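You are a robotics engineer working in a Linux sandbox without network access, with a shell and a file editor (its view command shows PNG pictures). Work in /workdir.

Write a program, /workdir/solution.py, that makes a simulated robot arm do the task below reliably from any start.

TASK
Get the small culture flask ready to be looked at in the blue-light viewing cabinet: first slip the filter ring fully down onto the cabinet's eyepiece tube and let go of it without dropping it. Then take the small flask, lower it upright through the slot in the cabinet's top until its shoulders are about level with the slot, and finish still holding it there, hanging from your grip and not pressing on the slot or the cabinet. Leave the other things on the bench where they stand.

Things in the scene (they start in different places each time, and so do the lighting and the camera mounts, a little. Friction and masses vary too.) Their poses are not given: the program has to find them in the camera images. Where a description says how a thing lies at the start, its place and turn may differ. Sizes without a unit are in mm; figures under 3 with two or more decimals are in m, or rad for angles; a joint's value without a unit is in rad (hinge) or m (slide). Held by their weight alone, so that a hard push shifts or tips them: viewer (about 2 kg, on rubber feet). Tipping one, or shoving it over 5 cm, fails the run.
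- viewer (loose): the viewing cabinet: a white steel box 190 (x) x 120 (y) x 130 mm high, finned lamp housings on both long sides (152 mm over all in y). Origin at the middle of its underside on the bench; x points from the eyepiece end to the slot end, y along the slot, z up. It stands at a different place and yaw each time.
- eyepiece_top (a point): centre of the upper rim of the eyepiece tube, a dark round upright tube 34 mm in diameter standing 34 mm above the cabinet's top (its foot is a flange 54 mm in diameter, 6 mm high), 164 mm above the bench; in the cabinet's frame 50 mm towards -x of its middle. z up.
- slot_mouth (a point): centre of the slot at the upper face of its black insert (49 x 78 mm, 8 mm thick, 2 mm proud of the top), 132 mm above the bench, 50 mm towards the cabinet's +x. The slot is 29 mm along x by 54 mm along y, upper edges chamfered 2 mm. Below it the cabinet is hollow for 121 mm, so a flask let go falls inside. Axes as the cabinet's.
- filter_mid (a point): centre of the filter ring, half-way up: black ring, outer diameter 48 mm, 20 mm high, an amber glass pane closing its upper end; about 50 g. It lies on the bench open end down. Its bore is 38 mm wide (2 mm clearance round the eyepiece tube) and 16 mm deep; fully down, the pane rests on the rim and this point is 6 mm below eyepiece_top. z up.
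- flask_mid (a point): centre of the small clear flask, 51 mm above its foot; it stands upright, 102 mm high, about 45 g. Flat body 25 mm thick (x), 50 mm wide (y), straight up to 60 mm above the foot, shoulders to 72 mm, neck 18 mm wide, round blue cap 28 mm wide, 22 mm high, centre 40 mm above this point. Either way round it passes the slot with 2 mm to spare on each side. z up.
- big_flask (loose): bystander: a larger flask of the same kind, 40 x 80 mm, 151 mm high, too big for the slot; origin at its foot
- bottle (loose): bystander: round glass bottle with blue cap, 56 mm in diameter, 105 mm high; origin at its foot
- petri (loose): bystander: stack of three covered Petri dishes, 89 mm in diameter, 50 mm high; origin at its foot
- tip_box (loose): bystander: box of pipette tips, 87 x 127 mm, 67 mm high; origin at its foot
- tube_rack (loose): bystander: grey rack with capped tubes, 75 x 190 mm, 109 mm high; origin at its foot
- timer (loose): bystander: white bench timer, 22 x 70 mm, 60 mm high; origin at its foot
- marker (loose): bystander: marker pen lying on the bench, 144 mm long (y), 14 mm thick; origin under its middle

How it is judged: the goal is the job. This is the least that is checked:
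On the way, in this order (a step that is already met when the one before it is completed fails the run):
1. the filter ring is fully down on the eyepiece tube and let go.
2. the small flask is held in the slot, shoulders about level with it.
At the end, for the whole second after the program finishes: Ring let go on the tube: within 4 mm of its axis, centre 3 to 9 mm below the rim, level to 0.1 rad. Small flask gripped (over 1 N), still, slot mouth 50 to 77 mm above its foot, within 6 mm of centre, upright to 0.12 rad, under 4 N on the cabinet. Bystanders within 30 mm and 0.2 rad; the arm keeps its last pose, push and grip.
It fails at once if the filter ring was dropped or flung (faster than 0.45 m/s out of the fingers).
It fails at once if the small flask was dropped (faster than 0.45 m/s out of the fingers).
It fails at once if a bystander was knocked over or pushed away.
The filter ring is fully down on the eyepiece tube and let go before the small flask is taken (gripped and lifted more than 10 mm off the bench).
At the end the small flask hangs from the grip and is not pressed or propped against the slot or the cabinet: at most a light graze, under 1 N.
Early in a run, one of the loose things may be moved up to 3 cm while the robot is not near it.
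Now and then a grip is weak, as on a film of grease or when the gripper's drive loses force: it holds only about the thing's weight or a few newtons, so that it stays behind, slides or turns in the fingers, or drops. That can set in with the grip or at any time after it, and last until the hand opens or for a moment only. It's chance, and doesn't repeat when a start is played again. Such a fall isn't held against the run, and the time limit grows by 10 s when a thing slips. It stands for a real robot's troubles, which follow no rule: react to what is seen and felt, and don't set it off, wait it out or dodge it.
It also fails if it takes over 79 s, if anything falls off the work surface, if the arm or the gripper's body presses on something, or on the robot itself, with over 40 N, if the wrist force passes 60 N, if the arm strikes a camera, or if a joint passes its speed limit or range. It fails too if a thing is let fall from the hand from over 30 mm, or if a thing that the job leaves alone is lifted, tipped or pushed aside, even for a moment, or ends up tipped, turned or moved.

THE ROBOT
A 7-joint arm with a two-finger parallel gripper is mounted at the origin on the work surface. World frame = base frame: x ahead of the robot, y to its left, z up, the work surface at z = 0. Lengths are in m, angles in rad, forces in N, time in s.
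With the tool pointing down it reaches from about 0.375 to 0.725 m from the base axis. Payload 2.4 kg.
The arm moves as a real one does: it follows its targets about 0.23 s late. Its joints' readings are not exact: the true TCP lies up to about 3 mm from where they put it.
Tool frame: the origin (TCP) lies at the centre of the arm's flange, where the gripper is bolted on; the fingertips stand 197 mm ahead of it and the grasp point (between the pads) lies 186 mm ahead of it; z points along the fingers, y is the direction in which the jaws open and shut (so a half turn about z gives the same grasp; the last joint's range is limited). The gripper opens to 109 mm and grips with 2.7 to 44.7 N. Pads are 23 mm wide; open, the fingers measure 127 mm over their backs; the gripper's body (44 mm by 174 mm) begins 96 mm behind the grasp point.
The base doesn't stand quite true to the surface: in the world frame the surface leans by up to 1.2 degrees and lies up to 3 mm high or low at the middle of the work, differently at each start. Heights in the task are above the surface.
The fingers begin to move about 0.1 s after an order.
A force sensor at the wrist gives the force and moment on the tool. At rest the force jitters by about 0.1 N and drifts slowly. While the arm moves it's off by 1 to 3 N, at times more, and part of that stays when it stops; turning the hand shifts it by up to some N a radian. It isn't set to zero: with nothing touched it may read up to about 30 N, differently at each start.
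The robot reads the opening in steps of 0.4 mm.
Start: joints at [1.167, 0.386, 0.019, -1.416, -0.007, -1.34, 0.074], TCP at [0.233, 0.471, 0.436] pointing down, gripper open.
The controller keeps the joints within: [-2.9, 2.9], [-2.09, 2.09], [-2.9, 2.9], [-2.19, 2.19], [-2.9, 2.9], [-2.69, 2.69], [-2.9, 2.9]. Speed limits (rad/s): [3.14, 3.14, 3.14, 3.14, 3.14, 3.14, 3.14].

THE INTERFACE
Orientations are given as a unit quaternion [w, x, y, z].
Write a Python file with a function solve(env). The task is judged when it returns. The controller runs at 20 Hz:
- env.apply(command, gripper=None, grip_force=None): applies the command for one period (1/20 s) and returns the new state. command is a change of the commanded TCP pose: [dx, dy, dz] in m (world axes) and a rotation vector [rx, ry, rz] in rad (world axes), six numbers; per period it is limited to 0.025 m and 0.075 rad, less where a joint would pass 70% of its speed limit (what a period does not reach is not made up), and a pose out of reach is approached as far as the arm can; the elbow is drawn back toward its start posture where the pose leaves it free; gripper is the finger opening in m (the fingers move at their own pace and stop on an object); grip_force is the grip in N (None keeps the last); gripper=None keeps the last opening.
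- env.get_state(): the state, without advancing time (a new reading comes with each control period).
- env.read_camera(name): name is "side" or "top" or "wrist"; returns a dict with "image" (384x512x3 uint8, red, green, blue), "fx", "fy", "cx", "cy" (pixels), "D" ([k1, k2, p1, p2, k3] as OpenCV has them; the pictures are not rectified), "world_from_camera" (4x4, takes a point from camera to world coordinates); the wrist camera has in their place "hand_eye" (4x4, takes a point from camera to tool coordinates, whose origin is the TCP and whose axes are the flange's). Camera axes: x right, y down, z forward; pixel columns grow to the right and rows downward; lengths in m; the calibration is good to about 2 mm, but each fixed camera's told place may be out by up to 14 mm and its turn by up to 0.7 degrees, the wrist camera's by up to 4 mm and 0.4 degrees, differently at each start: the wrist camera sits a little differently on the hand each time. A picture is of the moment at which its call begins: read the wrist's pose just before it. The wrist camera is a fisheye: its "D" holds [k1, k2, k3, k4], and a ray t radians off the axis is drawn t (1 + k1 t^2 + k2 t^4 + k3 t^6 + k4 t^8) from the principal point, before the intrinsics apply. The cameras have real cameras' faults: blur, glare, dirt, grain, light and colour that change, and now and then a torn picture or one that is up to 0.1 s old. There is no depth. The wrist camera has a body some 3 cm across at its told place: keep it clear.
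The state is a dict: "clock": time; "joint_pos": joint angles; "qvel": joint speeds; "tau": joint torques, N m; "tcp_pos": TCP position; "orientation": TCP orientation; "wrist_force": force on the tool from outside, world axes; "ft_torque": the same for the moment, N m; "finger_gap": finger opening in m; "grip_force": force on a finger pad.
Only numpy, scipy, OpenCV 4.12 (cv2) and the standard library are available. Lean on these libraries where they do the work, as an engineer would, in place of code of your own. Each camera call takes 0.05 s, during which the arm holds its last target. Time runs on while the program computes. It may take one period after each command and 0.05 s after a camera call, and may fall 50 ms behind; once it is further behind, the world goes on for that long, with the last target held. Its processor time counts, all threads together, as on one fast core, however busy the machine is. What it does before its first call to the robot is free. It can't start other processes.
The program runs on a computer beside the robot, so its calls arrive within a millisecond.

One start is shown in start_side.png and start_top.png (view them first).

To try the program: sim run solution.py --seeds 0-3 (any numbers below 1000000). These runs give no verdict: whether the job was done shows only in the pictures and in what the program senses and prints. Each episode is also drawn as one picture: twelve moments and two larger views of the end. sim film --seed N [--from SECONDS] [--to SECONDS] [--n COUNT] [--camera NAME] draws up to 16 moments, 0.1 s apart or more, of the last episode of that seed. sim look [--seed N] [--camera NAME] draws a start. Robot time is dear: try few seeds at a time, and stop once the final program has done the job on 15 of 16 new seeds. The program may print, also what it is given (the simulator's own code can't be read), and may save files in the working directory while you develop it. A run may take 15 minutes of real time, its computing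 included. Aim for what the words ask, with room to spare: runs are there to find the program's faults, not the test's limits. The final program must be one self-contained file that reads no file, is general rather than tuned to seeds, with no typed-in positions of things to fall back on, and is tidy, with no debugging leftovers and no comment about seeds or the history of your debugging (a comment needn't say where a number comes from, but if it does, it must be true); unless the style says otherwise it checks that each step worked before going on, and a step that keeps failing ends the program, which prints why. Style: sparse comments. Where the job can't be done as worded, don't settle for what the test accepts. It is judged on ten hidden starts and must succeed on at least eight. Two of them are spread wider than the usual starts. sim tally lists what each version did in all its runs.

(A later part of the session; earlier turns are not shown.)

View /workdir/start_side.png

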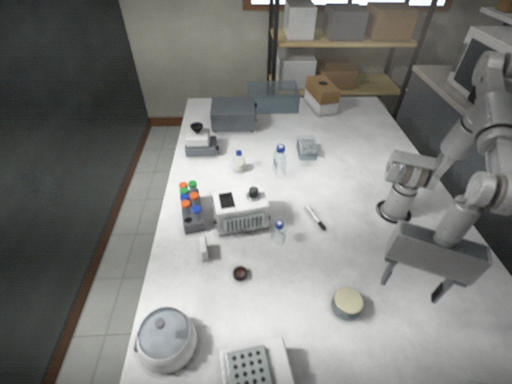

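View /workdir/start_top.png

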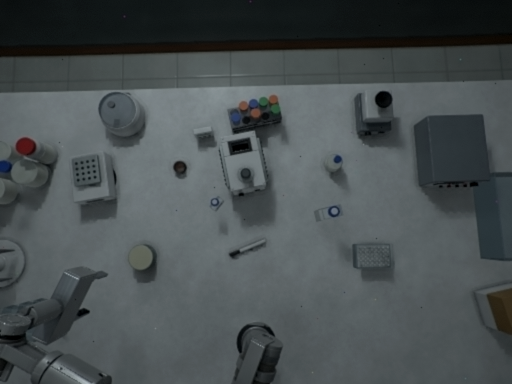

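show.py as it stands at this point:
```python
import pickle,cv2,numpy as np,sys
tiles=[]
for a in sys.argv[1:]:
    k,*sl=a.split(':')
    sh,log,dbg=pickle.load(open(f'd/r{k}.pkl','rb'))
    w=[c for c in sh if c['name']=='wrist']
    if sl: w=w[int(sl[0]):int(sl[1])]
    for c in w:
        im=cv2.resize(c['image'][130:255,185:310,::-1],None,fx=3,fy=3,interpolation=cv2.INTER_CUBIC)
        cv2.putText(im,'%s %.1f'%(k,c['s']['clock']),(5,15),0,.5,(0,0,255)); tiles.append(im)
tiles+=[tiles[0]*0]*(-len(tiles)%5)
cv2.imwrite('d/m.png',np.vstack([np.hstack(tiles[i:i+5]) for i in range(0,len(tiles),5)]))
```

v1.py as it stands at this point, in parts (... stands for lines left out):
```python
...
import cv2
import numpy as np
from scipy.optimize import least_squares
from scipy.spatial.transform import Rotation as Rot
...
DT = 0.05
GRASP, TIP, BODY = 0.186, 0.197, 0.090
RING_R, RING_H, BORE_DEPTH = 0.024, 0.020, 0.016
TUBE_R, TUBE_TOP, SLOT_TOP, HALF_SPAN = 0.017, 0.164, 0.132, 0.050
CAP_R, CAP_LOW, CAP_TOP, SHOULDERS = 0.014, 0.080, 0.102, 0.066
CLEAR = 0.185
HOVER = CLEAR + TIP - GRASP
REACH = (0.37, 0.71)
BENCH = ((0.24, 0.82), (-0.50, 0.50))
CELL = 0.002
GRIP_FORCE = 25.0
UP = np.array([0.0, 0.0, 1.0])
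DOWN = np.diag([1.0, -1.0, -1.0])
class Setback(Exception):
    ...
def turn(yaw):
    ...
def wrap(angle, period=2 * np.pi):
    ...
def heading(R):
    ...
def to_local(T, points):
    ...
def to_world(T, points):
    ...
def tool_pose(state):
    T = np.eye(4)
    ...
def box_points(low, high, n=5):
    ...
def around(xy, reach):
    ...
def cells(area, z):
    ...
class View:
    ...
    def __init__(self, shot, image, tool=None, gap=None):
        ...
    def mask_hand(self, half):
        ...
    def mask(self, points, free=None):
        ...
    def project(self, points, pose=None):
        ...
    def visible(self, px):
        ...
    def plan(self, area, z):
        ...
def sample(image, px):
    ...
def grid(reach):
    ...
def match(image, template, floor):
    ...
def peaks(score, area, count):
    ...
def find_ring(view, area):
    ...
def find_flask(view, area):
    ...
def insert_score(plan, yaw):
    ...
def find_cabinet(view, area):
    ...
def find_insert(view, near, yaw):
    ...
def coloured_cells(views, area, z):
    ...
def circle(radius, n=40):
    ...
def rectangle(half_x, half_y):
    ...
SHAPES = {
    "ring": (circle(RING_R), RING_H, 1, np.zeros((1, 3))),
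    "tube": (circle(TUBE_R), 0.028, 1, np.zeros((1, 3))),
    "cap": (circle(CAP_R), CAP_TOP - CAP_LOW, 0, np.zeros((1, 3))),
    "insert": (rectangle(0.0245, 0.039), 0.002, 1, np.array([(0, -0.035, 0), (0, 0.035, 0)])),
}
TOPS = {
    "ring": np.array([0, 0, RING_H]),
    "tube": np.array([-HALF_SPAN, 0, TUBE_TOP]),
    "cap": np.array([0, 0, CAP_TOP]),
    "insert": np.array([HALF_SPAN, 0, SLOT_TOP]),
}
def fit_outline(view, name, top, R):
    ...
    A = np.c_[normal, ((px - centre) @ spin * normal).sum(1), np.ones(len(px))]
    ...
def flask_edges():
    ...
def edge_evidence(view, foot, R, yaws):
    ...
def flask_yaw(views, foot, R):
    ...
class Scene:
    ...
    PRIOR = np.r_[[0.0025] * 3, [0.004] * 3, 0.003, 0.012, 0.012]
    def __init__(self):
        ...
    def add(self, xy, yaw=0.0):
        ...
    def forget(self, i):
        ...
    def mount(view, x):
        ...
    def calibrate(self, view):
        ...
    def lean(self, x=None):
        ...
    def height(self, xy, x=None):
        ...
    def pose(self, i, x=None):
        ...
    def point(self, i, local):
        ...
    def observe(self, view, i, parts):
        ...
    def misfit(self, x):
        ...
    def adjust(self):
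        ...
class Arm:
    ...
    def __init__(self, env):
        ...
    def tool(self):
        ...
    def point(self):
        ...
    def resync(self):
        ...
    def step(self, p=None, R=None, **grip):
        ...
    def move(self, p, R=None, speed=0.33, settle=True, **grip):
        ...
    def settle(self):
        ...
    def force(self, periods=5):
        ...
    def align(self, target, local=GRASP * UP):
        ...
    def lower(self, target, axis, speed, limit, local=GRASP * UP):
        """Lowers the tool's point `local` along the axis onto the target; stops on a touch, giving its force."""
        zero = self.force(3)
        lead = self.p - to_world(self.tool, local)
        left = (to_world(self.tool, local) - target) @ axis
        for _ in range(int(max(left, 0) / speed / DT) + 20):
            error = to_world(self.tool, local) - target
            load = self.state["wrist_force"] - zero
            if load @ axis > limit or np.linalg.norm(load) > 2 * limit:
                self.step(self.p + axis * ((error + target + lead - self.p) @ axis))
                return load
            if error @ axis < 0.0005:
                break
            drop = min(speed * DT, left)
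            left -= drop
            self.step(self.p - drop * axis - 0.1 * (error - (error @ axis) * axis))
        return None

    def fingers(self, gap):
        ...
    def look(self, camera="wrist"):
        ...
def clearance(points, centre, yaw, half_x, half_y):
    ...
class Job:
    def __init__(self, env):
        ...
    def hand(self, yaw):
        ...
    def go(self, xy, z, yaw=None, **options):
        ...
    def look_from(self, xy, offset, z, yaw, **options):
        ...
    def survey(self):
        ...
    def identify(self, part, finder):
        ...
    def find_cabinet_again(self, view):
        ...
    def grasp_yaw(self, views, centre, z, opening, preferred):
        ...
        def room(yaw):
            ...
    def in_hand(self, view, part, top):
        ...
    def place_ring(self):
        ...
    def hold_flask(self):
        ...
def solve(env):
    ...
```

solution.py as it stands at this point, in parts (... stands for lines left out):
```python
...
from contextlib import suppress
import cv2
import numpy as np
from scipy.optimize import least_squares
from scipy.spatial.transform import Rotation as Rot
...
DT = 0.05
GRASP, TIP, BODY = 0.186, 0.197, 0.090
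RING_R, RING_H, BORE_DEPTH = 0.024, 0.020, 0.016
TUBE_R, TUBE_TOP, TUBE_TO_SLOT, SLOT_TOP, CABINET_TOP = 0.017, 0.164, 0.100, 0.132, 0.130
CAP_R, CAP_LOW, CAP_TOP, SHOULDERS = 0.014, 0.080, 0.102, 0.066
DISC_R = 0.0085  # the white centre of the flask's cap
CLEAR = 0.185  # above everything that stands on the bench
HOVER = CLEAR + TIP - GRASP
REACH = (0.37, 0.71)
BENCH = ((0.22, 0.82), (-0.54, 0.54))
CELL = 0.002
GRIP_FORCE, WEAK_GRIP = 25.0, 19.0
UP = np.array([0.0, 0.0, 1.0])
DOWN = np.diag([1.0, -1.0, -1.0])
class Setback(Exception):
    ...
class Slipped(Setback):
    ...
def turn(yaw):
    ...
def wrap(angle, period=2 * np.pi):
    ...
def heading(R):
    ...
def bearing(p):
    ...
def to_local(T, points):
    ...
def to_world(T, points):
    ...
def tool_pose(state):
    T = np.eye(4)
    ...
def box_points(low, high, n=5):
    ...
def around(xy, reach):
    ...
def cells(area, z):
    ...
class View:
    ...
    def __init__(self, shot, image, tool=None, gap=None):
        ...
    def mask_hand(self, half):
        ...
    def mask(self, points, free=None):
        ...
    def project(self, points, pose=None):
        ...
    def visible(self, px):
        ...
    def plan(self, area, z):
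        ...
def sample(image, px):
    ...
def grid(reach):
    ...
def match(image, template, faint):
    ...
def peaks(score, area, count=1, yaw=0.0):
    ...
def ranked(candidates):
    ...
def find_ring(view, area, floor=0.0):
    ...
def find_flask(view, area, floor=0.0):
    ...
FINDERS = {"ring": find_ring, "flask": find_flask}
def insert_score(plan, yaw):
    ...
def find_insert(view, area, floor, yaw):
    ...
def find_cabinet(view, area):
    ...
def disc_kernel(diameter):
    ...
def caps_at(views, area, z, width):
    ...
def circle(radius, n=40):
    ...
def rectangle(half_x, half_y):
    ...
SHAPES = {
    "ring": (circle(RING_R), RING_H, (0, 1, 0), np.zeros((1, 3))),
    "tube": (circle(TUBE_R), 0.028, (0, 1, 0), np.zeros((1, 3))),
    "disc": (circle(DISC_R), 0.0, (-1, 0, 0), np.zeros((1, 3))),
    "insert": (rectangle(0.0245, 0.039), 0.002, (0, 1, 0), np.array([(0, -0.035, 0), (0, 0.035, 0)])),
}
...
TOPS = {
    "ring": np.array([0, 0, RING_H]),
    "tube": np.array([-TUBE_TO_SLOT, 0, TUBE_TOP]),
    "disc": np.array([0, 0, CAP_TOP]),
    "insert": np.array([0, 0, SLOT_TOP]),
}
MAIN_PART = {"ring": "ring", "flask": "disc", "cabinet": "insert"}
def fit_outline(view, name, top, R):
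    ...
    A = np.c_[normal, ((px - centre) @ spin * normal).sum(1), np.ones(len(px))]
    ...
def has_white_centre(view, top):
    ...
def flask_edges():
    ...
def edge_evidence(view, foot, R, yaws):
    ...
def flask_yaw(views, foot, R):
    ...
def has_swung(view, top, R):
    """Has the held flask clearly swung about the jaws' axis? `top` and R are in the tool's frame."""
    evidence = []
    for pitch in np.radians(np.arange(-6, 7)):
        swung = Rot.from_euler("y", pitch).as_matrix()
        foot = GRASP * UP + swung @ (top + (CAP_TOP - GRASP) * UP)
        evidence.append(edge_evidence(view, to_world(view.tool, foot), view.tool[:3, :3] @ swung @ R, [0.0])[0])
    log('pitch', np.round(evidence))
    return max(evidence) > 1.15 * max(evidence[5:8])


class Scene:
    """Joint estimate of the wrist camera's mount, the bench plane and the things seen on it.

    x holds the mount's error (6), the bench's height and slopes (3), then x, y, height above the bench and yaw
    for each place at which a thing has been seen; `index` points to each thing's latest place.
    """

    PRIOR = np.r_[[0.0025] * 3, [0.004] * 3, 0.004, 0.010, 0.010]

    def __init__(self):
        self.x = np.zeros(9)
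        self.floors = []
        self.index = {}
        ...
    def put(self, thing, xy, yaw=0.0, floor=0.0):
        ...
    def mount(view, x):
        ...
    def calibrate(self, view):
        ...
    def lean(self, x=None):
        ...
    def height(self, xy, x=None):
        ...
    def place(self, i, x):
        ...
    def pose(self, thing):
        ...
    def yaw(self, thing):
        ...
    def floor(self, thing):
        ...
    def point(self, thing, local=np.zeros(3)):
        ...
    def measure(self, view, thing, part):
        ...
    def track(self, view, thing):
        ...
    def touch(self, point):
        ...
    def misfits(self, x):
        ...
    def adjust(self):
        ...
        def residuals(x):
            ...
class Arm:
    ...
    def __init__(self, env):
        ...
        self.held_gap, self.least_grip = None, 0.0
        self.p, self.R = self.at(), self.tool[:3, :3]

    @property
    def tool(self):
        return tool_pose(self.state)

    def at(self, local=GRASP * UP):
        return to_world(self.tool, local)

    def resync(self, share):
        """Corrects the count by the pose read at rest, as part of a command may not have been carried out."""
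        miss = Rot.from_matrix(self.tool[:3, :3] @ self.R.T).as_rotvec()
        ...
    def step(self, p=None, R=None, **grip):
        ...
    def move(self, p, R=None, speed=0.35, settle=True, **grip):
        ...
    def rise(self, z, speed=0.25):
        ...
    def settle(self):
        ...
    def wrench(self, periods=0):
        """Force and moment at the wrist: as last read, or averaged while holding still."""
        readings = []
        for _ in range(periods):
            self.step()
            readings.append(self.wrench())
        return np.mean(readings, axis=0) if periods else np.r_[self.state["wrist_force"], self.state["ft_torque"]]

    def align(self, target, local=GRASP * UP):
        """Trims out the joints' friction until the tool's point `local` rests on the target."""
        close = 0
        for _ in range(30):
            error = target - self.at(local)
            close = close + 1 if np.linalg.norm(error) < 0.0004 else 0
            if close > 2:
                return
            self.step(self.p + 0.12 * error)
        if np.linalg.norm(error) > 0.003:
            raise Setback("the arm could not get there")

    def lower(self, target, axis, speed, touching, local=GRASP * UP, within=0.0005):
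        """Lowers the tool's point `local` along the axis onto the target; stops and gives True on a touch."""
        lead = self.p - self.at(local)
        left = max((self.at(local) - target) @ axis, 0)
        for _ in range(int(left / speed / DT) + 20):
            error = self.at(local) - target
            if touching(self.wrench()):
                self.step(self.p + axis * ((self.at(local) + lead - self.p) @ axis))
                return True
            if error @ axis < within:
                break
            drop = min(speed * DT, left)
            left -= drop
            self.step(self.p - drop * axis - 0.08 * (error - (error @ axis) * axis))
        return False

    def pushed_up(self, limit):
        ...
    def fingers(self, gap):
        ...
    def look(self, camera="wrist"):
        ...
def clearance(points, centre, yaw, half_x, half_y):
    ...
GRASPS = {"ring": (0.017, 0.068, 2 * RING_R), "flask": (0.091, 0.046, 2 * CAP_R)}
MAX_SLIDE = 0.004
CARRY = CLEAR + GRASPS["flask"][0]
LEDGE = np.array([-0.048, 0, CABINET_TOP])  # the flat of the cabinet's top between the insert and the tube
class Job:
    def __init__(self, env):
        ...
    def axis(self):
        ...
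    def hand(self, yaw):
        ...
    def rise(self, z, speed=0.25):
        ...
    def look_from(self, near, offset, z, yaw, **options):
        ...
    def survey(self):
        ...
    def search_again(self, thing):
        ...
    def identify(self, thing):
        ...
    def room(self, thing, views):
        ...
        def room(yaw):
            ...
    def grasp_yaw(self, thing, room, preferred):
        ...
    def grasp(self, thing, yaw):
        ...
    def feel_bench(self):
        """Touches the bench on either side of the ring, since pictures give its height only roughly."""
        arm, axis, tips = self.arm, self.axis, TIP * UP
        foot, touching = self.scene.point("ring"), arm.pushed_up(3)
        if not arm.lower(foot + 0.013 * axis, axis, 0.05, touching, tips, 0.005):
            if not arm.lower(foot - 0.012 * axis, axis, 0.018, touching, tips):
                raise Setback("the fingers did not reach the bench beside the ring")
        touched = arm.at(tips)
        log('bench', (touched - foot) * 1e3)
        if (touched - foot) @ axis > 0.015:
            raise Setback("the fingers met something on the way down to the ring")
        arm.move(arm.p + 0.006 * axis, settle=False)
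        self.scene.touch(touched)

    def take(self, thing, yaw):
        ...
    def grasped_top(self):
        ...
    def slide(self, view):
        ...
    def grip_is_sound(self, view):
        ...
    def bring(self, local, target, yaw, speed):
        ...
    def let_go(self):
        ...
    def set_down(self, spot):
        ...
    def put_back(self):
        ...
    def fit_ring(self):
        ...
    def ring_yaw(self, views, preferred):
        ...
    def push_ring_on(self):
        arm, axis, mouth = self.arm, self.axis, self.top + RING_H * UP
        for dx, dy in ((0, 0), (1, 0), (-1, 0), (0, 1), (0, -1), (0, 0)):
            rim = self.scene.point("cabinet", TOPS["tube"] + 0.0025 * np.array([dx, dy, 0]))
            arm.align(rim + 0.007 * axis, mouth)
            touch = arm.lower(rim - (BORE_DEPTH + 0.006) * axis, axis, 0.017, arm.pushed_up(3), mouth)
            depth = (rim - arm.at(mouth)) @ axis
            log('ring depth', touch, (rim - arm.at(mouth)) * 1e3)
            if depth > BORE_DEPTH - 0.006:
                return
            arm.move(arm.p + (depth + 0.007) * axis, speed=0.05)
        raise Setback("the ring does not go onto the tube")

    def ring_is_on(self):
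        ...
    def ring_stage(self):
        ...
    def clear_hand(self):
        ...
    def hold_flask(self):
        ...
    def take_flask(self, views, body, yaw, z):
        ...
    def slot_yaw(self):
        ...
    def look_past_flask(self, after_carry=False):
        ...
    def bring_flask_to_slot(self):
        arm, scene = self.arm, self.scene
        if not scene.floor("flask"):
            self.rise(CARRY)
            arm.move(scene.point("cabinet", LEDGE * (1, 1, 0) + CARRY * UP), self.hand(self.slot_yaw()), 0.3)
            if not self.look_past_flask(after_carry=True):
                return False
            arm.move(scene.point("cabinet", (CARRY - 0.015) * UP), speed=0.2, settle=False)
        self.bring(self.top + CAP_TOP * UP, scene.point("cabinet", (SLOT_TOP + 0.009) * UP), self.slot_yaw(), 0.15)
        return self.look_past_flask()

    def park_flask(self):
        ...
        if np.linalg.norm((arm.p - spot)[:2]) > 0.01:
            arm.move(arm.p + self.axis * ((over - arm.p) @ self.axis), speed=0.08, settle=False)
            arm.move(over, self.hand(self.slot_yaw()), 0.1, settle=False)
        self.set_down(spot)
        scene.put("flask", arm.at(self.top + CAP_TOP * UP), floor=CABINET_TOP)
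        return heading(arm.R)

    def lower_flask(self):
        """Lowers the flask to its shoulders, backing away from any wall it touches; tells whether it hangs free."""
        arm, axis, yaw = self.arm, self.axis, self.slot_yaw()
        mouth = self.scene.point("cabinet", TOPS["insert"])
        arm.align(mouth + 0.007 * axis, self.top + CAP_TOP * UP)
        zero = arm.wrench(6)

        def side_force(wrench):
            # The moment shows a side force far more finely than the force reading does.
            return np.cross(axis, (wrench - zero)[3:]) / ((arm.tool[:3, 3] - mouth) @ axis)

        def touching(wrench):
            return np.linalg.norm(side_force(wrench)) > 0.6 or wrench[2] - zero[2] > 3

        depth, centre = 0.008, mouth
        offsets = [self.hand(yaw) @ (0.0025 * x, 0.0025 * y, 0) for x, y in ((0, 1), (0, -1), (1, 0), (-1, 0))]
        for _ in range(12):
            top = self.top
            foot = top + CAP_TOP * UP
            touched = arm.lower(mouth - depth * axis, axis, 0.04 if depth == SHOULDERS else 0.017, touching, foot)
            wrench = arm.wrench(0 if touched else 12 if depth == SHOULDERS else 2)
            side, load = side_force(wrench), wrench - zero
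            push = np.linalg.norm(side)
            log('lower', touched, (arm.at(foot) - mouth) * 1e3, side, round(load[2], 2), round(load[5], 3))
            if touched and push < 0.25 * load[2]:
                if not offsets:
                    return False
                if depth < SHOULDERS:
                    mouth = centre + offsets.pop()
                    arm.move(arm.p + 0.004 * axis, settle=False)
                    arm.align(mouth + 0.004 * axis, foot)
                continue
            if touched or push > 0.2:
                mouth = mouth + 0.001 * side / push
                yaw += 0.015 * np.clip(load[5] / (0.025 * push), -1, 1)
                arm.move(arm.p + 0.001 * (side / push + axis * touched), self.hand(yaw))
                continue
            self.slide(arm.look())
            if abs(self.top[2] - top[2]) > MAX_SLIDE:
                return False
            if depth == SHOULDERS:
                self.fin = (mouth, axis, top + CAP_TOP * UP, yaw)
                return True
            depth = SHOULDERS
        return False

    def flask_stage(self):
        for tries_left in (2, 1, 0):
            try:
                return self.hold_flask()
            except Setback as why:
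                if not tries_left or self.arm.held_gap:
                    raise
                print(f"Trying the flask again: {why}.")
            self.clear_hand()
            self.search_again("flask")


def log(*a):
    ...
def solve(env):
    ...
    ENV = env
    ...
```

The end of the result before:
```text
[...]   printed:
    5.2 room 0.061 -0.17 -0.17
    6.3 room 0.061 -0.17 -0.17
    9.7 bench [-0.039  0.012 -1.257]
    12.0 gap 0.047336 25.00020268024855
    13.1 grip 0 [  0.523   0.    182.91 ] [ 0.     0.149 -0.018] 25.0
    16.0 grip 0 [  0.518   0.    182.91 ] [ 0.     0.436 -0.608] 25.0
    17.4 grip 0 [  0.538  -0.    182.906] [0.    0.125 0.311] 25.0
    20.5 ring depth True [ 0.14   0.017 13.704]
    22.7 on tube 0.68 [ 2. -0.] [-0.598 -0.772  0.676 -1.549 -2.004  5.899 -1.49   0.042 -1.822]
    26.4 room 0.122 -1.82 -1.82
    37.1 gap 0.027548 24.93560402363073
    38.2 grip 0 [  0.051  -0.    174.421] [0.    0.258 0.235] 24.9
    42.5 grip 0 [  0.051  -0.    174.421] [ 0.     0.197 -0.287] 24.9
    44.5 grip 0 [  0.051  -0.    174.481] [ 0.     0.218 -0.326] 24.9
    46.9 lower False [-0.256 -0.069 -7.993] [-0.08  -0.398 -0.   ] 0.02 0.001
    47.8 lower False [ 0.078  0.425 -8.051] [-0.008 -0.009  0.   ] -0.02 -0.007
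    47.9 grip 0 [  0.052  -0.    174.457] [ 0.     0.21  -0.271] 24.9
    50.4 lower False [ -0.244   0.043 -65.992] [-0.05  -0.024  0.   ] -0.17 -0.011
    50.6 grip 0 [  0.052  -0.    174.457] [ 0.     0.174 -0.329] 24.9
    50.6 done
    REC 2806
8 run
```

```bash
cd /workdir; python3 - <<'E'
import pickle,numpy as np
from solution import *
np.set_printoptions(precision=2,suppress=True,linewidth=200)
sh,lg,dbg=pickle.load(open('d/r6808.pkl','rb'))
cum=np.zeros(3);q0=None
for s,c,k in lg:
    if 42.5<s['clock']<52:
        cum+=c[:3]
        T=tool_pose(s); f=to_world(T,.277*UP)*1e3
        if q0 is None: q0=f
        if round(s['clock']/.05)%2==0: print('%.2f'%s['clock'],cum*1e3,f-q0,T[:2,2]*1e3,s['ft_torque']*100,s['joint_pos'][[0,2]]*1e3)
E
python3 show.py 6808:14:24
```

View /workdir/d/m.png

```text
42.52 [-0.01 -0.   -4.58] [0. 0. 0.] [  1.5  -12.82] [-24.82 -15.94  15.31] [-169.29  210.11]
42.62 [ -0.03  -0.01 -13.16] [ 1.63  0.83 -6.94] [  2.14 -11.94] [-23.75 -20.11  15.29] [-169.25  206.74]
42.72 [ -0.05  -0.01 -18.11] [  1.06   1.62 -15.64] [ -1.68 -11.41] [-23.34 -17.7   15.34] [-169.28  201.43]
42.82 [ -0.05  -0.01 -19.55] [  0.82   2.01 -21.62] [ -1.77 -11.57] [-23.31 -17.74  15.27] [-169.39  196.35]
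42.92 [ -0.05  -0.01 -19.63] [  0.62   1.69 -25.24] [ -1.02 -11.95] [-25.31 -17.41  15.85] [-170.01  192.57]
43.02 [ -0.05  -0.01 -19.63] [  0.48   1.22 -26.99] [ -0.26 -12.19] [-24.14 -16.46  15.24] [-170.62  190.14]
43.12 [ -0.05  -0.01 -19.63] [  0.41   0.85 -27.72] [  0.28 -12.28] [-23.56 -16.05  15.15] [-171.02  188.62]
43.42 [ -0.05   0.09 -20.2 ] [  0.28   0.43 -28.28] [  0.58 -12.28] [-24.34 -16.67  14.79] [-171.23  186.42]
43.52 [ -0.04   0.22 -20.72] [  0.25   0.36 -28.52] [  0.57 -12.26] [-24.03 -16.66  15.38] [-171.24  185.89]
43.62 [ -0.03   0.37 -21.18] [  0.2    0.28 -28.93] [  0.48 -12.26] [-23.77 -17.21  15.86] [-171.24  185.17]
43.72 [  0.     0.54 -21.53] [  0.16   0.19 -29.38] [  0.44 -12.25] [-24.39 -16.89  15.29] [-171.24  184.35]
43.82 [  0.04   0.74 -21.77] [  0.13   0.09 -29.79] [  0.41 -12.24] [-24.75 -17.1   14.7 ] [-171.24  183.56]
43.92 [  0.09   0.96 -21.92] [  0.11  -0.02 -30.13] [  0.4  -12.25] [-24.44 -17.42  15.77] [-171.24  182.8 ]
44.02 [  0.14   1.2  -21.99] [  0.13   0.06 -30.37] [  0.41 -12.32] [-24.93 -17.17  15.61] [-170.91  182.07]
44.12 [  0.18   1.39 -22.01] [  0.23   0.61 -30.52] [  0.45 -12.24] [-24.69 -16.97  15.25] [-170.04  181.5 ]
44.22 [  0.19   1.44 -22.  ] [  0.33   1.16 -30.57] [  0.53 -12.23] [-23.97 -17.27  15.18] [-169.13  180.96]
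44.32 [  0.19   1.44 -22.  ] [  0.42   1.56 -30.55] [  0.63 -12.24] [-24.3  -16.9   15.03] [-168.41  180.46]
44.42 [  0.19   1.44 -22.  ] [  0.44   1.77 -30.56] [  0.61 -12.27] [-24.26 -16.5   15.4 ] [-167.94  179.96]
44.52 [  0.19   1.44 -22.  ] [  0.42   1.87 -30.54] [  0.59 -12.3 ] [-23.86 -17.05  15.04] [-167.65  179.48]
44.62 [  0.18   1.27 -23.7 ] [  0.49   1.89 -30.52] [  0.8  -12.31] [-23.3  -16.82  14.78] [-167.46  178.99]
44.72 [  0.14   1.11 -25.4 ] [  0.56   1.82 -31.16] [  0.89 -12.35] [-23.95 -16.86  15.36] [-167.42  178.21]
44.82 [  0.11   0.95 -27.1 ] [  0.51   1.81 -32.52] [  0.57 -12.27] [-24.52 -16.76  15.13] [-167.43  177.21]
44.92 [  0.08   0.78 -28.8 ] [  0.46   1.83 -34.23] [  0.17 -12.2 ] [-24.41 -17.34  16.25] [-167.42  176.04]
45.02 [  0.06   0.62 -30.49] [  0.41   1.83 -36.05] [ -0.17 -12.13] [-24.48 -17.38  14.62] [-167.42  174.82]
45.12 [  0.04   0.45 -32.19] [  0.42   1.68 -36.67] [  0.71 -12.46] [-15.11 -16.82  15.53] [-167.42  173.5 ]
45.22 [  0.04   0.51 -28.1 ] [  0.43   1.59 -36.86] [  1.66 -12.7 ] [-10.53 -17.41  15.25] [-167.4   172.44]
45.32 [  0.04   0.51 -27.65] [  0.42   1.59 -36.86] [  1.67 -12.65] [-10.13 -18.08  15.33] [-167.4   172.36]
45.42 [  0.04   0.53 -26.49] [  0.42   1.62 -36.79] [  1.65 -12.53] [-11.76 -17.56  15.39] [-167.4   172.36]
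45.52 [  0.04   0.54 -25.12] [ -0.23   1.57 -36.29] [  0.07 -12.43] [-26.19 -14.59  14.45] [-167.41  172.37]
45.62 [  0.04   0.55 -24.3 ] [ -0.2    1.4  -34.74] [  0.54 -12.38] [-25.47 -18.04  14.86] [-167.4   172.38]
45.72 [  0.04   0.56 -24.13] [  0.07   1.2  -33.33] [  1.33 -12.33] [-24.53 -17.32  15.53] [-167.39  172.37]
45.82 [ -0.5    0.61 -24.21] [  0.12   1.09 -32.92] [  1.07 -12.19] [-24.01 -17.37  15.2 ] [-167.4   172.38]
45.92 [ -1.04   0.68 -24.35] [  0.04   0.98 -32.88] [  0.8 -12.3] [-24.61 -17.43  14.75] [-167.44  172.37]
46.02 [ -1.56   0.76 -24.5 ] [  0.08   0.99 -32.87] [  0.92 -12.33] [-24.69 -15.75  14.91] [-167.42  172.37]
46.12 [ -2.13   0.85 -24.63] [  0.05   1.1  -33.76] [  0.6 -12.3] [-25.32 -17.56  14.94] [-167.42  172.32]
46.22 [ -2.6    0.87 -24.47] [ -0.9    1.46 -35.37] [ -1.8  -11.52] [-24.98 -17.84  15.75] [-167.44  171.5 ]
46.32 [ -2.85   0.84 -24.  ] [ -1.63   1.48 -35.24] [ -1.96 -11.64] [-24.96 -17.47  15.65] [-167.42  170.31]
46.42 [ -2.95   0.81 -23.64] [ -2.06   1.41 -34.25] [ -1.01 -11.95] [-23.98 -17.59  15.61] [-167.43  169.41]
46.52 [ -2.95   0.8  -23.52] [ -2.33   1.37 -33.37] [ -0.27 -12.12] [-25.65 -16.85  15.38] [-167.41  168.85]
46.62 [ -2.9   0.8 -23.6] [ -2.42   1.32 -32.8 ] [  0.32 -12.2 ] [-24.82 -16.65  14.93] [-167.43  168.53]
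46.72 [ -2.84   0.81 -23.79] [ -2.42   1.28 -32.51] [  0.67 -12.26] [-23.72 -17.52  15.45] [-167.42  168.27]
46.82 [ -2.77   0.83 -24.03] [ -2.46   1.23 -32.48] [  0.65 -12.26] [-25.16 -17.24  14.91] [-167.42  168.05]
46.92 [ -2.69   0.85 -24.27] [ -2.56   1.18 -32.54] [  0.45 -12.26] [-24.5  -17.63  14.92] [-167.43  167.83]
47.02 [ -2.59   0.89 -24.5 ] [ -2.63   1.17 -32.61] [  0.3  -12.25] [-24.  -16.2  15.3] [-167.41  167.62]
47.12 [ -2.48   0.94 -24.71] [ -2.49   1.1  -32.66] [  0.65 -12.29] [-24.32 -16.74  14.8 ] [-167.43  167.43]
47.22 [ -2.4    1.   -24.91] [ -2.36   1.04 -32.68] [  0.99 -12.36] [-24.71 -17.11  15.07] [-167.42  167.25]
47.32 [ -2.37   1.03 -26.61] [ -2.23   0.99 -32.77] [  1.32 -12.42] [-24.93 -16.73  14.55] [-167.42  167.04]
47.42 [ -2.36   1.07 -28.31] [ -2.15   0.97 -33.48] [  1.43 -12.43] [-24.88 -16.91  15.71] [-167.42  166.57]
47.52 [ -2.36   1.11 -30.02] [ -2.14   0.98 -34.8 ] [  1.27 -12.39] [-24.26 -16.67  14.46] [-167.43  165.86]
47.62 [ -2.36   1.14 -31.72] [ -2.12   1.   -36.43] [  1.09 -12.38] [-25.1  -17.46  14.87] [-167.41  164.99]
47.72 [ -2.37   1.17 -33.42] [ -2.1    1.03 -38.21] [  0.94 -12.33] [-25.15 -18.86  15.36] [-167.42  164.07]
47.82 [ -2.37   1.19 -35.12] [ -2.13   1.06 -40.05] [  0.67 -12.29] [-24.65 -19.97  15.78] [-167.41  163.11]
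47.92 [ -2.37   1.19 -36.82] [ -2.12   1.08 -41.89] [  0.51 -12.25] [-24.86 -21.19  16.  ] [-167.41  162.16]
48.02 [ -2.37   1.21 -37.74] [ -2.12   1.22 -43.72] [  0.32 -12.25] [-25.27 -22.55  15.38] [-167.21  161.21]
48.12 [ -2.38   1.19 -37.74] [ -2.12   1.45 -45.26] [  0.14 -12.19] [-25.47 -23.35  15.5 ] [-166.94  160.43]
48.22 [ -2.38   1.19 -37.74] [ -2.11   1.58 -46.11] [  0.08 -12.18] [-26.37 -23.6   15.9 ] [-166.74  159.92]
48.32 [ -2.34   1.19 -37.74] [ -2.1    1.63 -46.5 ] [  0.08 -12.2 ] [-26.25 -23.72  15.71] [-166.61  159.58]
48.42 [ -2.15   1.14 -37.74] [ -2.09   1.64 -46.64] [  0.08 -12.21] [-26.01 -23.92  15.65] [-166.55  159.42]
48.52 [ -1.84   1.07 -37.74] [ -2.09   1.66 -46.64] [  0.08 -12.21] [-26.46 -23.34  15.9 ] [-166.53  159.42]
48.62 [ -1.57   1.01 -37.73] [ -2.09   1.68 -46.63] [  0.09 -12.15] [-24.14 -22.64  14.59] [-166.54  159.43]
48.72 [ -1.46   0.98 -37.73] [ -2.26   1.69 -46.62] [ -0.31 -12.1 ] [-24.21 -27.1   15.32] [-166.55  159.43]
48.82 [ -1.46   0.98 -37.73] [ -2.13   1.3  -46.07] [  0.04 -12.96] [-25.24 -20.9   15.34] [-166.56  159.6 ]
48.92 [ -1.46   0.98 -37.73] [ -1.76   1.39 -45.54] [  0.9  -12.94] [-24.67 -16.91  15.29] [-166.55  160.18]
49.02 [ -1.46   0.98 -37.73] [ -1.38   1.45 -45.2 ] [  1.78 -12.92] [-24.1  -17.55  15.11] [-166.55  160.58]
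49.32 [ -1.46   0.84 -41.73] [ -1.17   1.48 -46.15] [  0.94 -12.62] [-25.1  -17.21  15.08] [-166.55  160.79]
49.42 [ -1.47   0.7  -45.73] [ -0.33   1.36 -46.65] [  2.83 -12.95] [-28.73 -16.53  15.09] [-166.58  160.75]
49.52 [ -1.64   0.58 -49.73] [  0.12   1.34 -49.62] [  3.57 -13.42] [-35.99 -15.22  14.7 ] [-166.58  160.01]
49.62 [ -1.82   0.45 -53.73] [ -0.37   1.41 -53.55] [  2.33 -13.2 ] [-37.86 -14.78  14.02] [-166.59  157.94]
49.72 [ -1.93   0.3  -57.73] [ -0.79   1.48 -57.73] [  1.37 -12.98] [-38.16 -15.12  14.53] [-166.59  155.74]
49.82 [ -1.97   0.13 -61.73] [ -1.09   1.5  -61.9 ] [  0.85 -12.56] [-34.48 -15.05  14.65] [-166.81  153.71]
49.92 [ -1.97  -0.05 -65.72] [ -1.26   1.49 -65.9 ] [  0.77 -12.08] [-27.78 -16.33  15.27] [-167.16  151.91]
50.02 [ -1.95  -0.23 -69.72] [ -1.33   1.33 -69.67] [  1.01 -11.94] [-24.97 -16.14  15.02] [-167.49  150.2 ]
50.12 [ -1.92  -0.37 -73.72] [ -1.41   0.87 -73.66] [  0.95 -12.19] [-24.12 -16.85  15.37] [-167.9   148.39]
50.22 [ -1.87  -0.46 -77.72] [ -1.47   0.48 -77.7 ] [  0.84 -12.33] [-24.21 -16.61  14.79] [-168.27  146.67]
50.32 [ -1.81  -0.49 -81.72] [ -1.49   0.2  -81.74] [  0.75 -12.42] [-24.13 -17.07  14.73] [-168.51  145.07]
50.42 [ -1.75  -0.49 -85.72] [ -1.47   0.02 -85.75] [  0.72 -12.46] [-25.44 -16.57  14.76] [-168.63  143.54]
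50.52 [ -1.7   -0.48 -89.72] [ -1.42  -0.06 -89.77] [  0.7  -12.49] [-24.32 -16.89  15.39] [-168.63  142.07]
50.62 [ -1.65  -0.46 -93.72] [ -1.39  -0.15 -93.78] [  0.67 -12.49] [-25.43 -17.07  14.82] [-168.64  140.65]
50.72 [ -1.61  -0.41 -95.78] [ -1.37  -0.25 -97.79] [  0.65 -12.52] [-23.93 -17.11  14.63] [-168.64  139.24]
50.82 [ -1.57  -0.33 -95.78] [  -1.43   -0.29 -101.22] [  0.36 -12.44] [-24.11 -16.5   15.4 ] [-168.64  138.11]
50.92 [ -1.52  -0.25 -95.78] [  -1.39   -0.38 -103.04] [  0.44 -12.49] [-25.13 -16.99  14.25] [-168.64  137.4 ]
51.02 [ -1.52  -0.25 -95.78] [  -1.31   -0.45 -103.82] [  0.66 -12.54] [-24.59 -17.07  15.03] [-168.63  137.  ]
51.12 [ -1.52  -0.25 -95.78] [  -1.28   -0.51 -104.18] [  0.73 -12.55] [-24.47 -17.45  15.45] [-168.64  136.76]
51.22 [ -1.52  -0.25 -95.78] [  -1.28   -0.53 -104.34] [  0.74 -12.54] [-24.88 -17.33  15.47] [-168.63  136.61]
51.32 [ -1.52  -0.25 -95.78] [  -1.28   -0.57 -104.41] [  0.74 -12.56] [-24.63 -17.28  15.42] [-168.63  136.47]
51.42 [ -1.52  -0.25 -95.78] [  -1.3    -0.6  -104.46] [  0.7  -12.55] [-25.33 -17.32  15.14] [-168.64  136.34]
51.52 [ -1.52  -0.25 -95.78] [  -1.28   -0.51 -104.48] [  0.68 -12.64] [-25.1  -17.07  14.73] [-168.41  136.22]
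```

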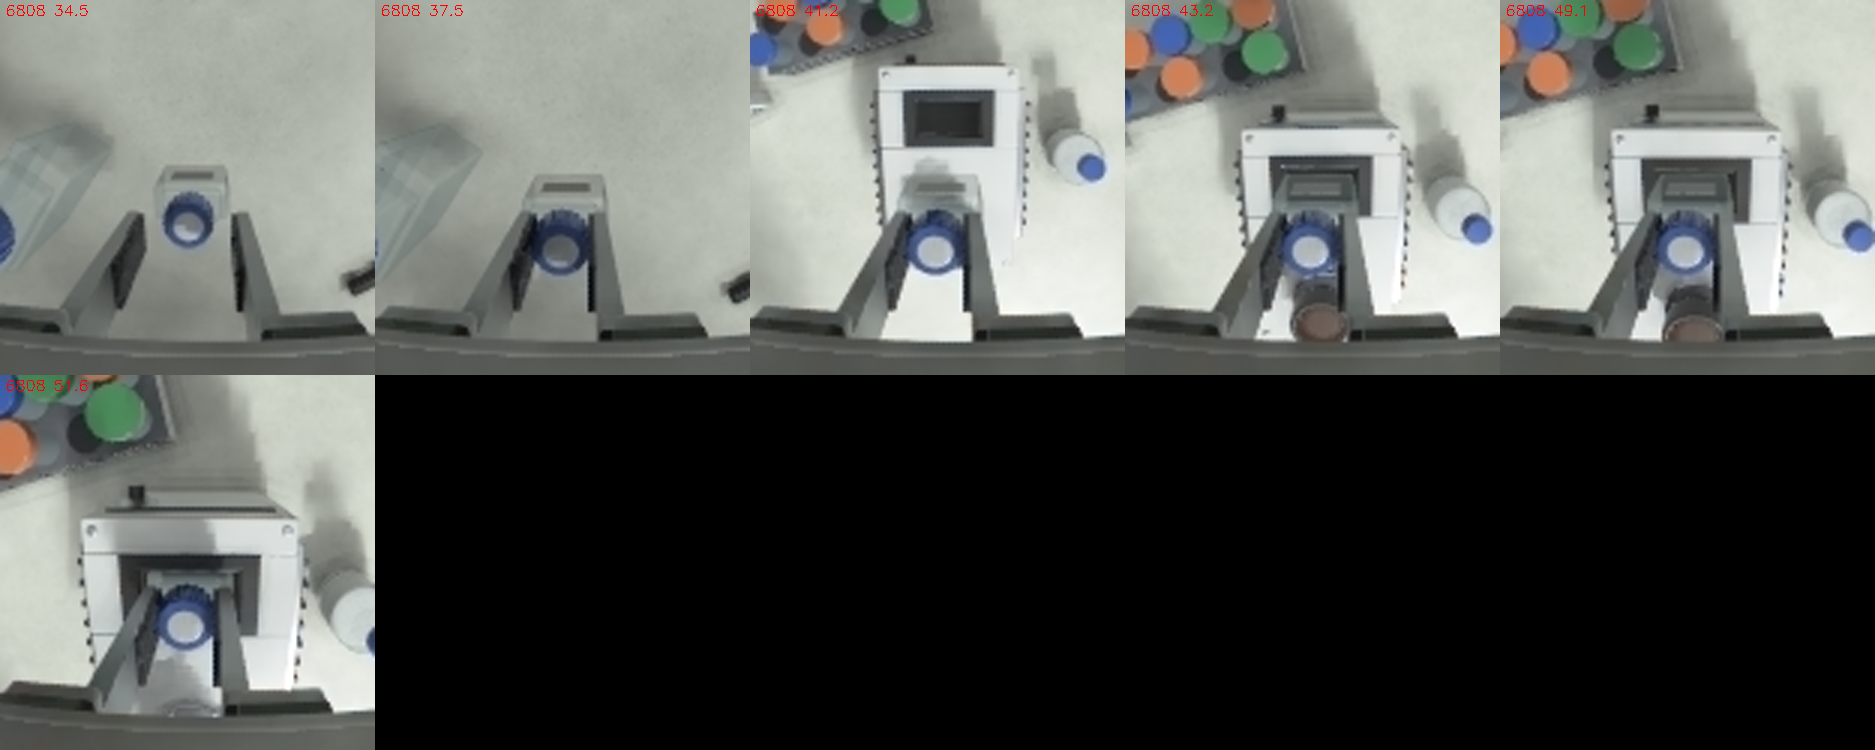

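```bash
cd /workdir; cat > t10.py <<'E'
import solution
from solution import *
import pickle,glob
np.set_printoptions(precision=2,suppress=True,linewidth=250)
G={'3025':-.53,'6961':-.01,'6501':-.15,'6733':.33,'3472':-.29,'6808':-1.6,'2806':-2}
for f in sorted(glob.glob('d/r*.pkl')):
    sh,lg,dbg=pickle.load(open(f,'rb'))
    if dbg is None: continue
    vd=dbg[0][-1]; mount=np.linalg.inv(vd['tool'])@vd['pose']; foot,R=dbg[1]
    if foot[2]>.1: continue
    W=[(c['s'],View(c,c['image'],tool_pose(c['s']),c['s']['finger_gap'])) for c in sh if c['name']=='wrist' and .02<c['s']['finger_gap']<.03]
    T=tool_pose([s for s,c,k in lg if s['clock']<W[0][0]['clock']-1.0][-1])
    body=flask_yaw([type('V',(View,),{'__init__':lambda s,d:s.__dict__.update(d,rgb=d['rgb'].astype('f'))})(d) for d in dbg[0]],foot,R)
    up=DOWN@turn(-wrap(heading(T)-body,np.pi))
    out=[]
    for s,v in W[:3]:
        v.pose=v.tool@mount; ys=np.arange(-3,3.01,.1)*1e-3
        px=fit_outline(v,'disc',to_world(v.tool,.1746*UP),v.tool[:3,:3]@DOWN)
        y0=least_squares(lambda yz:v.project(to_world(v.tool,np.r_[0,yz]))-px[0],[0,.1746]).x[0]
        e=[]
        for y in ys:
            Rl=Rot.from_rotvec([-y/.102,0,0]).as_matrix()@up
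            e.append(edge_evidence(v,to_world(v.tool,np.array([0,y0+y,.2766])),v.tool[:3,:3]@Rl,[0.0])[0])
        out.append(ys[np.argmax(e)]*1e3)
    print(f,'gauge',G.get(f[3:-4]),'seen',np.array(out),'foot at grasp',to_local(T,foot)[:2]*1e3,'top',to_local(T,foot+R[:,2]*.102)[:2]*1e3,'y0 %.2f'%(y0*1e3),'lean',R[:2,2]*1e3)
E
python3 t10.py
```

```text
d/r2.pkl gauge None seen [3.  2.  1.9] foot at grasp [-0.02 -0.29] top [0.08 0.02] y0 -0.15 lean [ -2.19 -13.31]
d/r2601.pkl gauge None seen [0.2 1.1 1.1] foot at grasp [-0.65 -0.06] top [-0.56 -0.09] y0 0.69 lean [ -8.39 -11.61]
d/r2806.pkl gauge -2 seen [ 0.2  0.  -0.6] foot at grasp [ 0.17 -0.62] top [ 0.05 -0.62] y0 0.20 lean [ 0.81 -0.69]
d/r3025.pkl gauge -0.53 seen [1.5 1.7 0. ] foot at grasp [ 0.35 -0.31] top [0.53 0.04] y0 0.19 lean [14.03  2.  ]
d/r3472.pkl gauge -0.29 seen [ 0.2  0.7 -0.8] foot at grasp [ 0.09 -0.02] top [0.02 0.01] y0 -0.41 lean [-10.68   0.64]
d/r3905.pkl gauge None seen [2.  2.  1.4] foot at grasp [ 0.46 -0.19] top [ 0.41 -0.15] y0 -0.44 lean [-8.28  0.71]
d/r4734.pkl gauge None seen [1.8 1.4 0.8] foot at grasp [-0.56  0.15] top [-0.56  0.18] y0 0.04 lean [  0.53 -12.02]
d/r5087.pkl gauge None seen [2.  1.1 0.4] foot at grasp [-0.41  0.43] top [-0.4   0.39] y0 -0.20 lean [ 2.48 -5.02]
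d/r6501.pkl gauge -0.15 seen [2.1 2.3 0.9] foot at grasp [ 0.72 -0.07] top [ 0.65 -0.11] y0 -0.04 lean [-9.02 10.65]
d/r6733.pkl gauge 0.33 seen [0.2 0.8 1. ] foot at grasp [ 0.05 -0.12] top [ 0.03 -0.07] y0 -0.11 lean [ -1.01 -10.4 ]
d/r6808.pkl gauge -1.6 seen [ 0.9  1.2 -0.1] foot at grasp [ 0.27 -0.41] top [ 0.21 -0.42] y0 0.31 lean [-0.64 12.63]
d/r6961.pkl gauge -0.01 seen [ 1.6  1.2 -0.9] foot at grasp [0.06 0.14] top [0.01 0.02] y0 -0.12 lean [6.65 1.  ]
d/r8074.pkl gauge None seen [2.1 2.2 0.8] foot at grasp [ 0.08 -0.08] top [0.05 0.  ] y0 -0.55 lean [  9.16 -10.86]
d/r8674.pkl gauge None seen [1.1 2.  1.1] foot at grasp [ 0.17 -0.36] top [-0.    0.04] y0 -0.26 lean [-24.31  -5.75]
d/r9179.pkl gauge None seen [2.2 2.2 1.5] foot at grasp [ 0.19 -0.31] top [ 0.16 -0.3 ] y0 -0.22 lean [-7.19 -3.42]
d/r9453.pkl gauge None seen [1.9 1.  1.1] foot at grasp [-0.34  0.43] top [-0.31  0.4 ] y0 0.04 lean [-5.66  0.73]
```

```bash
cd /workdir; python3 - <<'E'
s=open('solution.py').read()
def rep(a,b):
    global s
    assert s.count(a)==1,(s.count(a),a); s=s.replace(a,b)
rep("np.r_[[0.0025] * 3, [0.004] * 3,","np.r_[0.0025, 0.0025, 0.004, [0.004] * 3,")
rep(", local=GRASP * UP, within=0.0005):",", local=GRASP * UP):")
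rep("if error @ axis < within:","if error @ axis < 0.0005:")
rep("self.step(self.p + axis * ((self.at(local) + lead - self.p) @ axis))","self.step(self.p + axis * ((self.at(local) + lead - self.p) @ axis + 0.0005))")
rep("foot + 0.013 * axis, axis, 0.05, touching, tips, 0.005)","foot + 0.011 * axis, axis, 0.06, touching, tips)")
rep("axis, 0.018, touching, tips)","axis, 0.012, touching, tips)")
rep("arm.pushed_up(3)\n        if not arm.lower(foot","arm.pushed_up(2.5)\n        if not arm.lower(foot")
a=s.index("    def lower_flask"); b=s.index("    def flask_stage")
s=s[:a]+'''    def flask_point(self, height):
        """The point of the held flask's axis at a height above its foot, in the tool's frame."""
        # The jaws centre the cap, but the foot stays where it stood.
        foot = np.r_[to_local(self.taken_at, self.scene.point("flask"))[:2], self.top[2] + CAP_TOP]
        return foot + (self.top - foot) * height / CAP_TOP

    def lower_flask(self):
        """Lowers the flask to its shoulders, backing away from any wall it touches; tells whether it hangs free."""
        arm, axis, yaw = self.arm, self.axis, self.slot_yaw()
        mouth = centre = self.scene.point("cabinet", TOPS["insert"])
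        zero = arm.wrench(5)
        arm.align(mouth + 0.007 * axis, self.flask_point(0))
        offsets = [self.hand(yaw) @ (0.002 * x, 0.002 * y, 0) for x, y in ((0, 1), (0, -1), (1, 0), (-1, 0))]

        def side_force(wrench):
            # The moment shows a side force far more finely than the force reading does.
            return np.cross(axis, (wrench - zero)[3:]) / ((arm.tool[:3, 3] - mouth) @ axis)

        def touching(wrench):
            return np.linalg.norm(side_force(wrench)) > 0.6 or wrench[2] - zero[2] > 3

        entered = False
        for _ in range(12):
            depth, speed, pause = (SHOULDERS, 0.04, 12) if entered else (0.008, 0.017, 1)
            touched = arm.lower(mouth, axis, speed, touching, self.flask_point(depth))
            if not touched:
                arm.wrench(pause)
            wrench = arm.wrench(0 if touched else 3)
            side, load = side_force(wrench), wrench - zero
            push = np.linalg.norm(side)
            log('lower', touched, (arm.at(self.flask_point(depth)) - mouth) * 1e3, side, round(load[2], 2), round(load[5], 3))
            if touched and push < 0.25 * load[2]:
                # Standing on the rim: the moment then points to the edge of the foot that bears.
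                if entered or not offsets:
                    return False
                mouth = centre + offsets.pop(int(np.argmin(offsets @ side)))
                arm.move(arm.p + 0.004 * axis, settle=False)
                arm.align(mouth + 0.004 * axis, self.flask_point(0))
            elif touched or push > 0.2:
                mouth = mouth + 0.001 * side / push
                yaw += 0.015 * np.clip(load[5] / (0.025 * push), -1, 1)
                arm.move(arm.p + 0.001 * (side / push + axis * touched), self.hand(yaw))
            else:
                before = self.top[2]
                if not -MAX_SLIDE < self.slide(arm.look()) < 2 * MAX_SLIDE:
                    return False
                if abs(self.top[2] - before) < 0.0015:
                    if entered:
                        self.fin = (mouth, axis, self.flask_point(0), yaw)
                        return True
                    entered = True
        return False

'''+s[b:]
rep("self.bring(self.top + CAP_TOP * UP, scene","self.bring(self.flask_point(0), scene")
open('solution.py','w').write(s)
E
touch GAUGE; sim run dev.py --seeds 203,206,207,208 | grep -v "search\|not seen cab\|pitch\|first body\| body \|drawn\| grip \|room"; rm GAUGE
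```

```text
seed 203: ran (67.88 s, 0.73 s of it while the program computed)
  peaks (forces smoothed over 0.04 s; joint_speed as a share of its limit): {'wrist_N': 9.04, 'joint_speed': 0.51}
  printed:
    9.8 bench [0.044 0.043 4.598]
    12.1 gap 0.04656 24.992790406686254
    21.1 ring depth True [-0.121  0.462 12.734]
    23.3 on tube 0.75 [ 0. -0.] [ 1.367 -1.969 -2.591 -1.087 -1.492  1.78   2.927 -1.958 -6.956]
    36.7 gap 0.027548 24.99839812517166
    45.8 lower False [ 0.012 -0.015 -0.179] [-0.022  0.01  -0.   ] 0.2 -0.009
    48.5 lower False [-0.05   0.403 -0.186] [ 0.012 -0.015  0.   ] 0.08 -0.002
    48.7 done
    GAUGE axis 0 [ 8.64 -6.41] centre 1.12 play 15.05
    GAUGE axis 1 [ 2.36 -1.7 ] centre 0.33 play 4.06
    GAUGE yaw [ 6.21 -2.5 ] centre 1.86
    REC 6808
seed 206: ran (65.65 s, 0.95 s of it while the program computed)
  peaks (forces smoothed over 0.04 s; joint_speed as a share of its limit): {'wrist_N': 10.31, 'joint_speed': 0.48}
  printed:
    10.2 bench [-0.017  0.001 -1.131]
    12.5 gap 0.047336 25.001017749671064
    21.1 ring depth True [ 0.172  0.022 13.535]
    23.2 on tube 0.68 [2. 0.] [-0.865 -0.385  0.703 -1.557 -1.374  6.695 -1.46  -0.271 -1.706]
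    37.8 gap 0.027548 24.97069767792709
    48.3 lower False [ 0.013 -0.007 -0.074] [-0.026 -0.05   0.   ] -0.04 -0.019
    51.0 lower False [-0.102 -0.015 -0.959] [-0.009 -0.008  0.   ] 0.23 -0.001
    51.1 done
    GAUGE axis 0 [ 1.93 -2.2 ] centre -0.14 play 4.13
    GAUGE axis 1 [ 0.66 -3.33] centre -1.34 play 3.99
    GAUGE yaw [ 3.7 -4. ] centre -0.15
    REC 2806
seed 207: ran (66.14 s, 0.94 s of it while the program computed)
  peaks (forces smoothed over 0.04 s; joint_speed as a share of its limit): {'wrist_N': 9.4, 'joint_speed': 0.46}
  printed:
    10.8 bench [ 0.079 -0.014  2.332]
    13.1 gap 0.048112 24.999938436521916
    21.8 ring depth True [-0.42   0.115 14.529]
    24.0 on tube 0.88 [0. 0.] [-3.199  0.276 -0.382 -2.577 -2.134  0.041  3.064  1.52  -0.946]
    38.6 gap 0.027548 24.944774508476257
    47.9 lower False [-0.099 -0.006 -0.232] [-0.012  0.01  -0.   ] 0.13 0.004
    50.7 lower False [-0.048  0.004 -0.239] [0.003 0.02  0.   ] 0.13 -0.001
    50.8 done
    GAUGE axis 0 [ 1.32 -2.85] centre -0.77 play 4.17
    GAUGE axis 1 [ 1.25 -2.8 ] centre -0.77 play 4.05
    GAUGE yaw [ 4.95 -5.24] centre -0.14
    REC 6273
seed 208: ran (67.82 s, 0.97 s of it while the program computed)
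  peaks (forces smoothed over 0.04 s; joint_speed as a share of its limit): {'wrist_N': 6.53, 'joint_speed': 0.45}
  printed:
    12.5 bench [-0.031 -0.     3.569]
    14.8 gap 0.047336 24.999770878839627
    24.1 ring depth True [-0.419 -0.001 16.585]
    26.3 on tube 0.8 [2. 0.] [-1.743 -3.258 -1.321 -0.543 -1.329 -0.192  3.32  -1.212  3.526]
    40.3 gap 0.027548 25.000986456871033
    49.3 lower False [ 0.012 -0.009 -0.168] [ 0.009 -0.007 -0.   ] 0.06 0.005
    52.0 lower False [-0.081  0.531 -0.094] [-0.012  0.011  0.   ] -0.09 0.006
    52.2 done
    GAUGE axis 0 [ 1.95 -2.32] centre -0.18 play 4.27
    GAUGE axis 1 [ 1.55 -2.51] centre -0.48 play 4.06
    GAUGE yaw [ 4.97 -5.3 ] centre -0.17
    REC 8360
4 run
```

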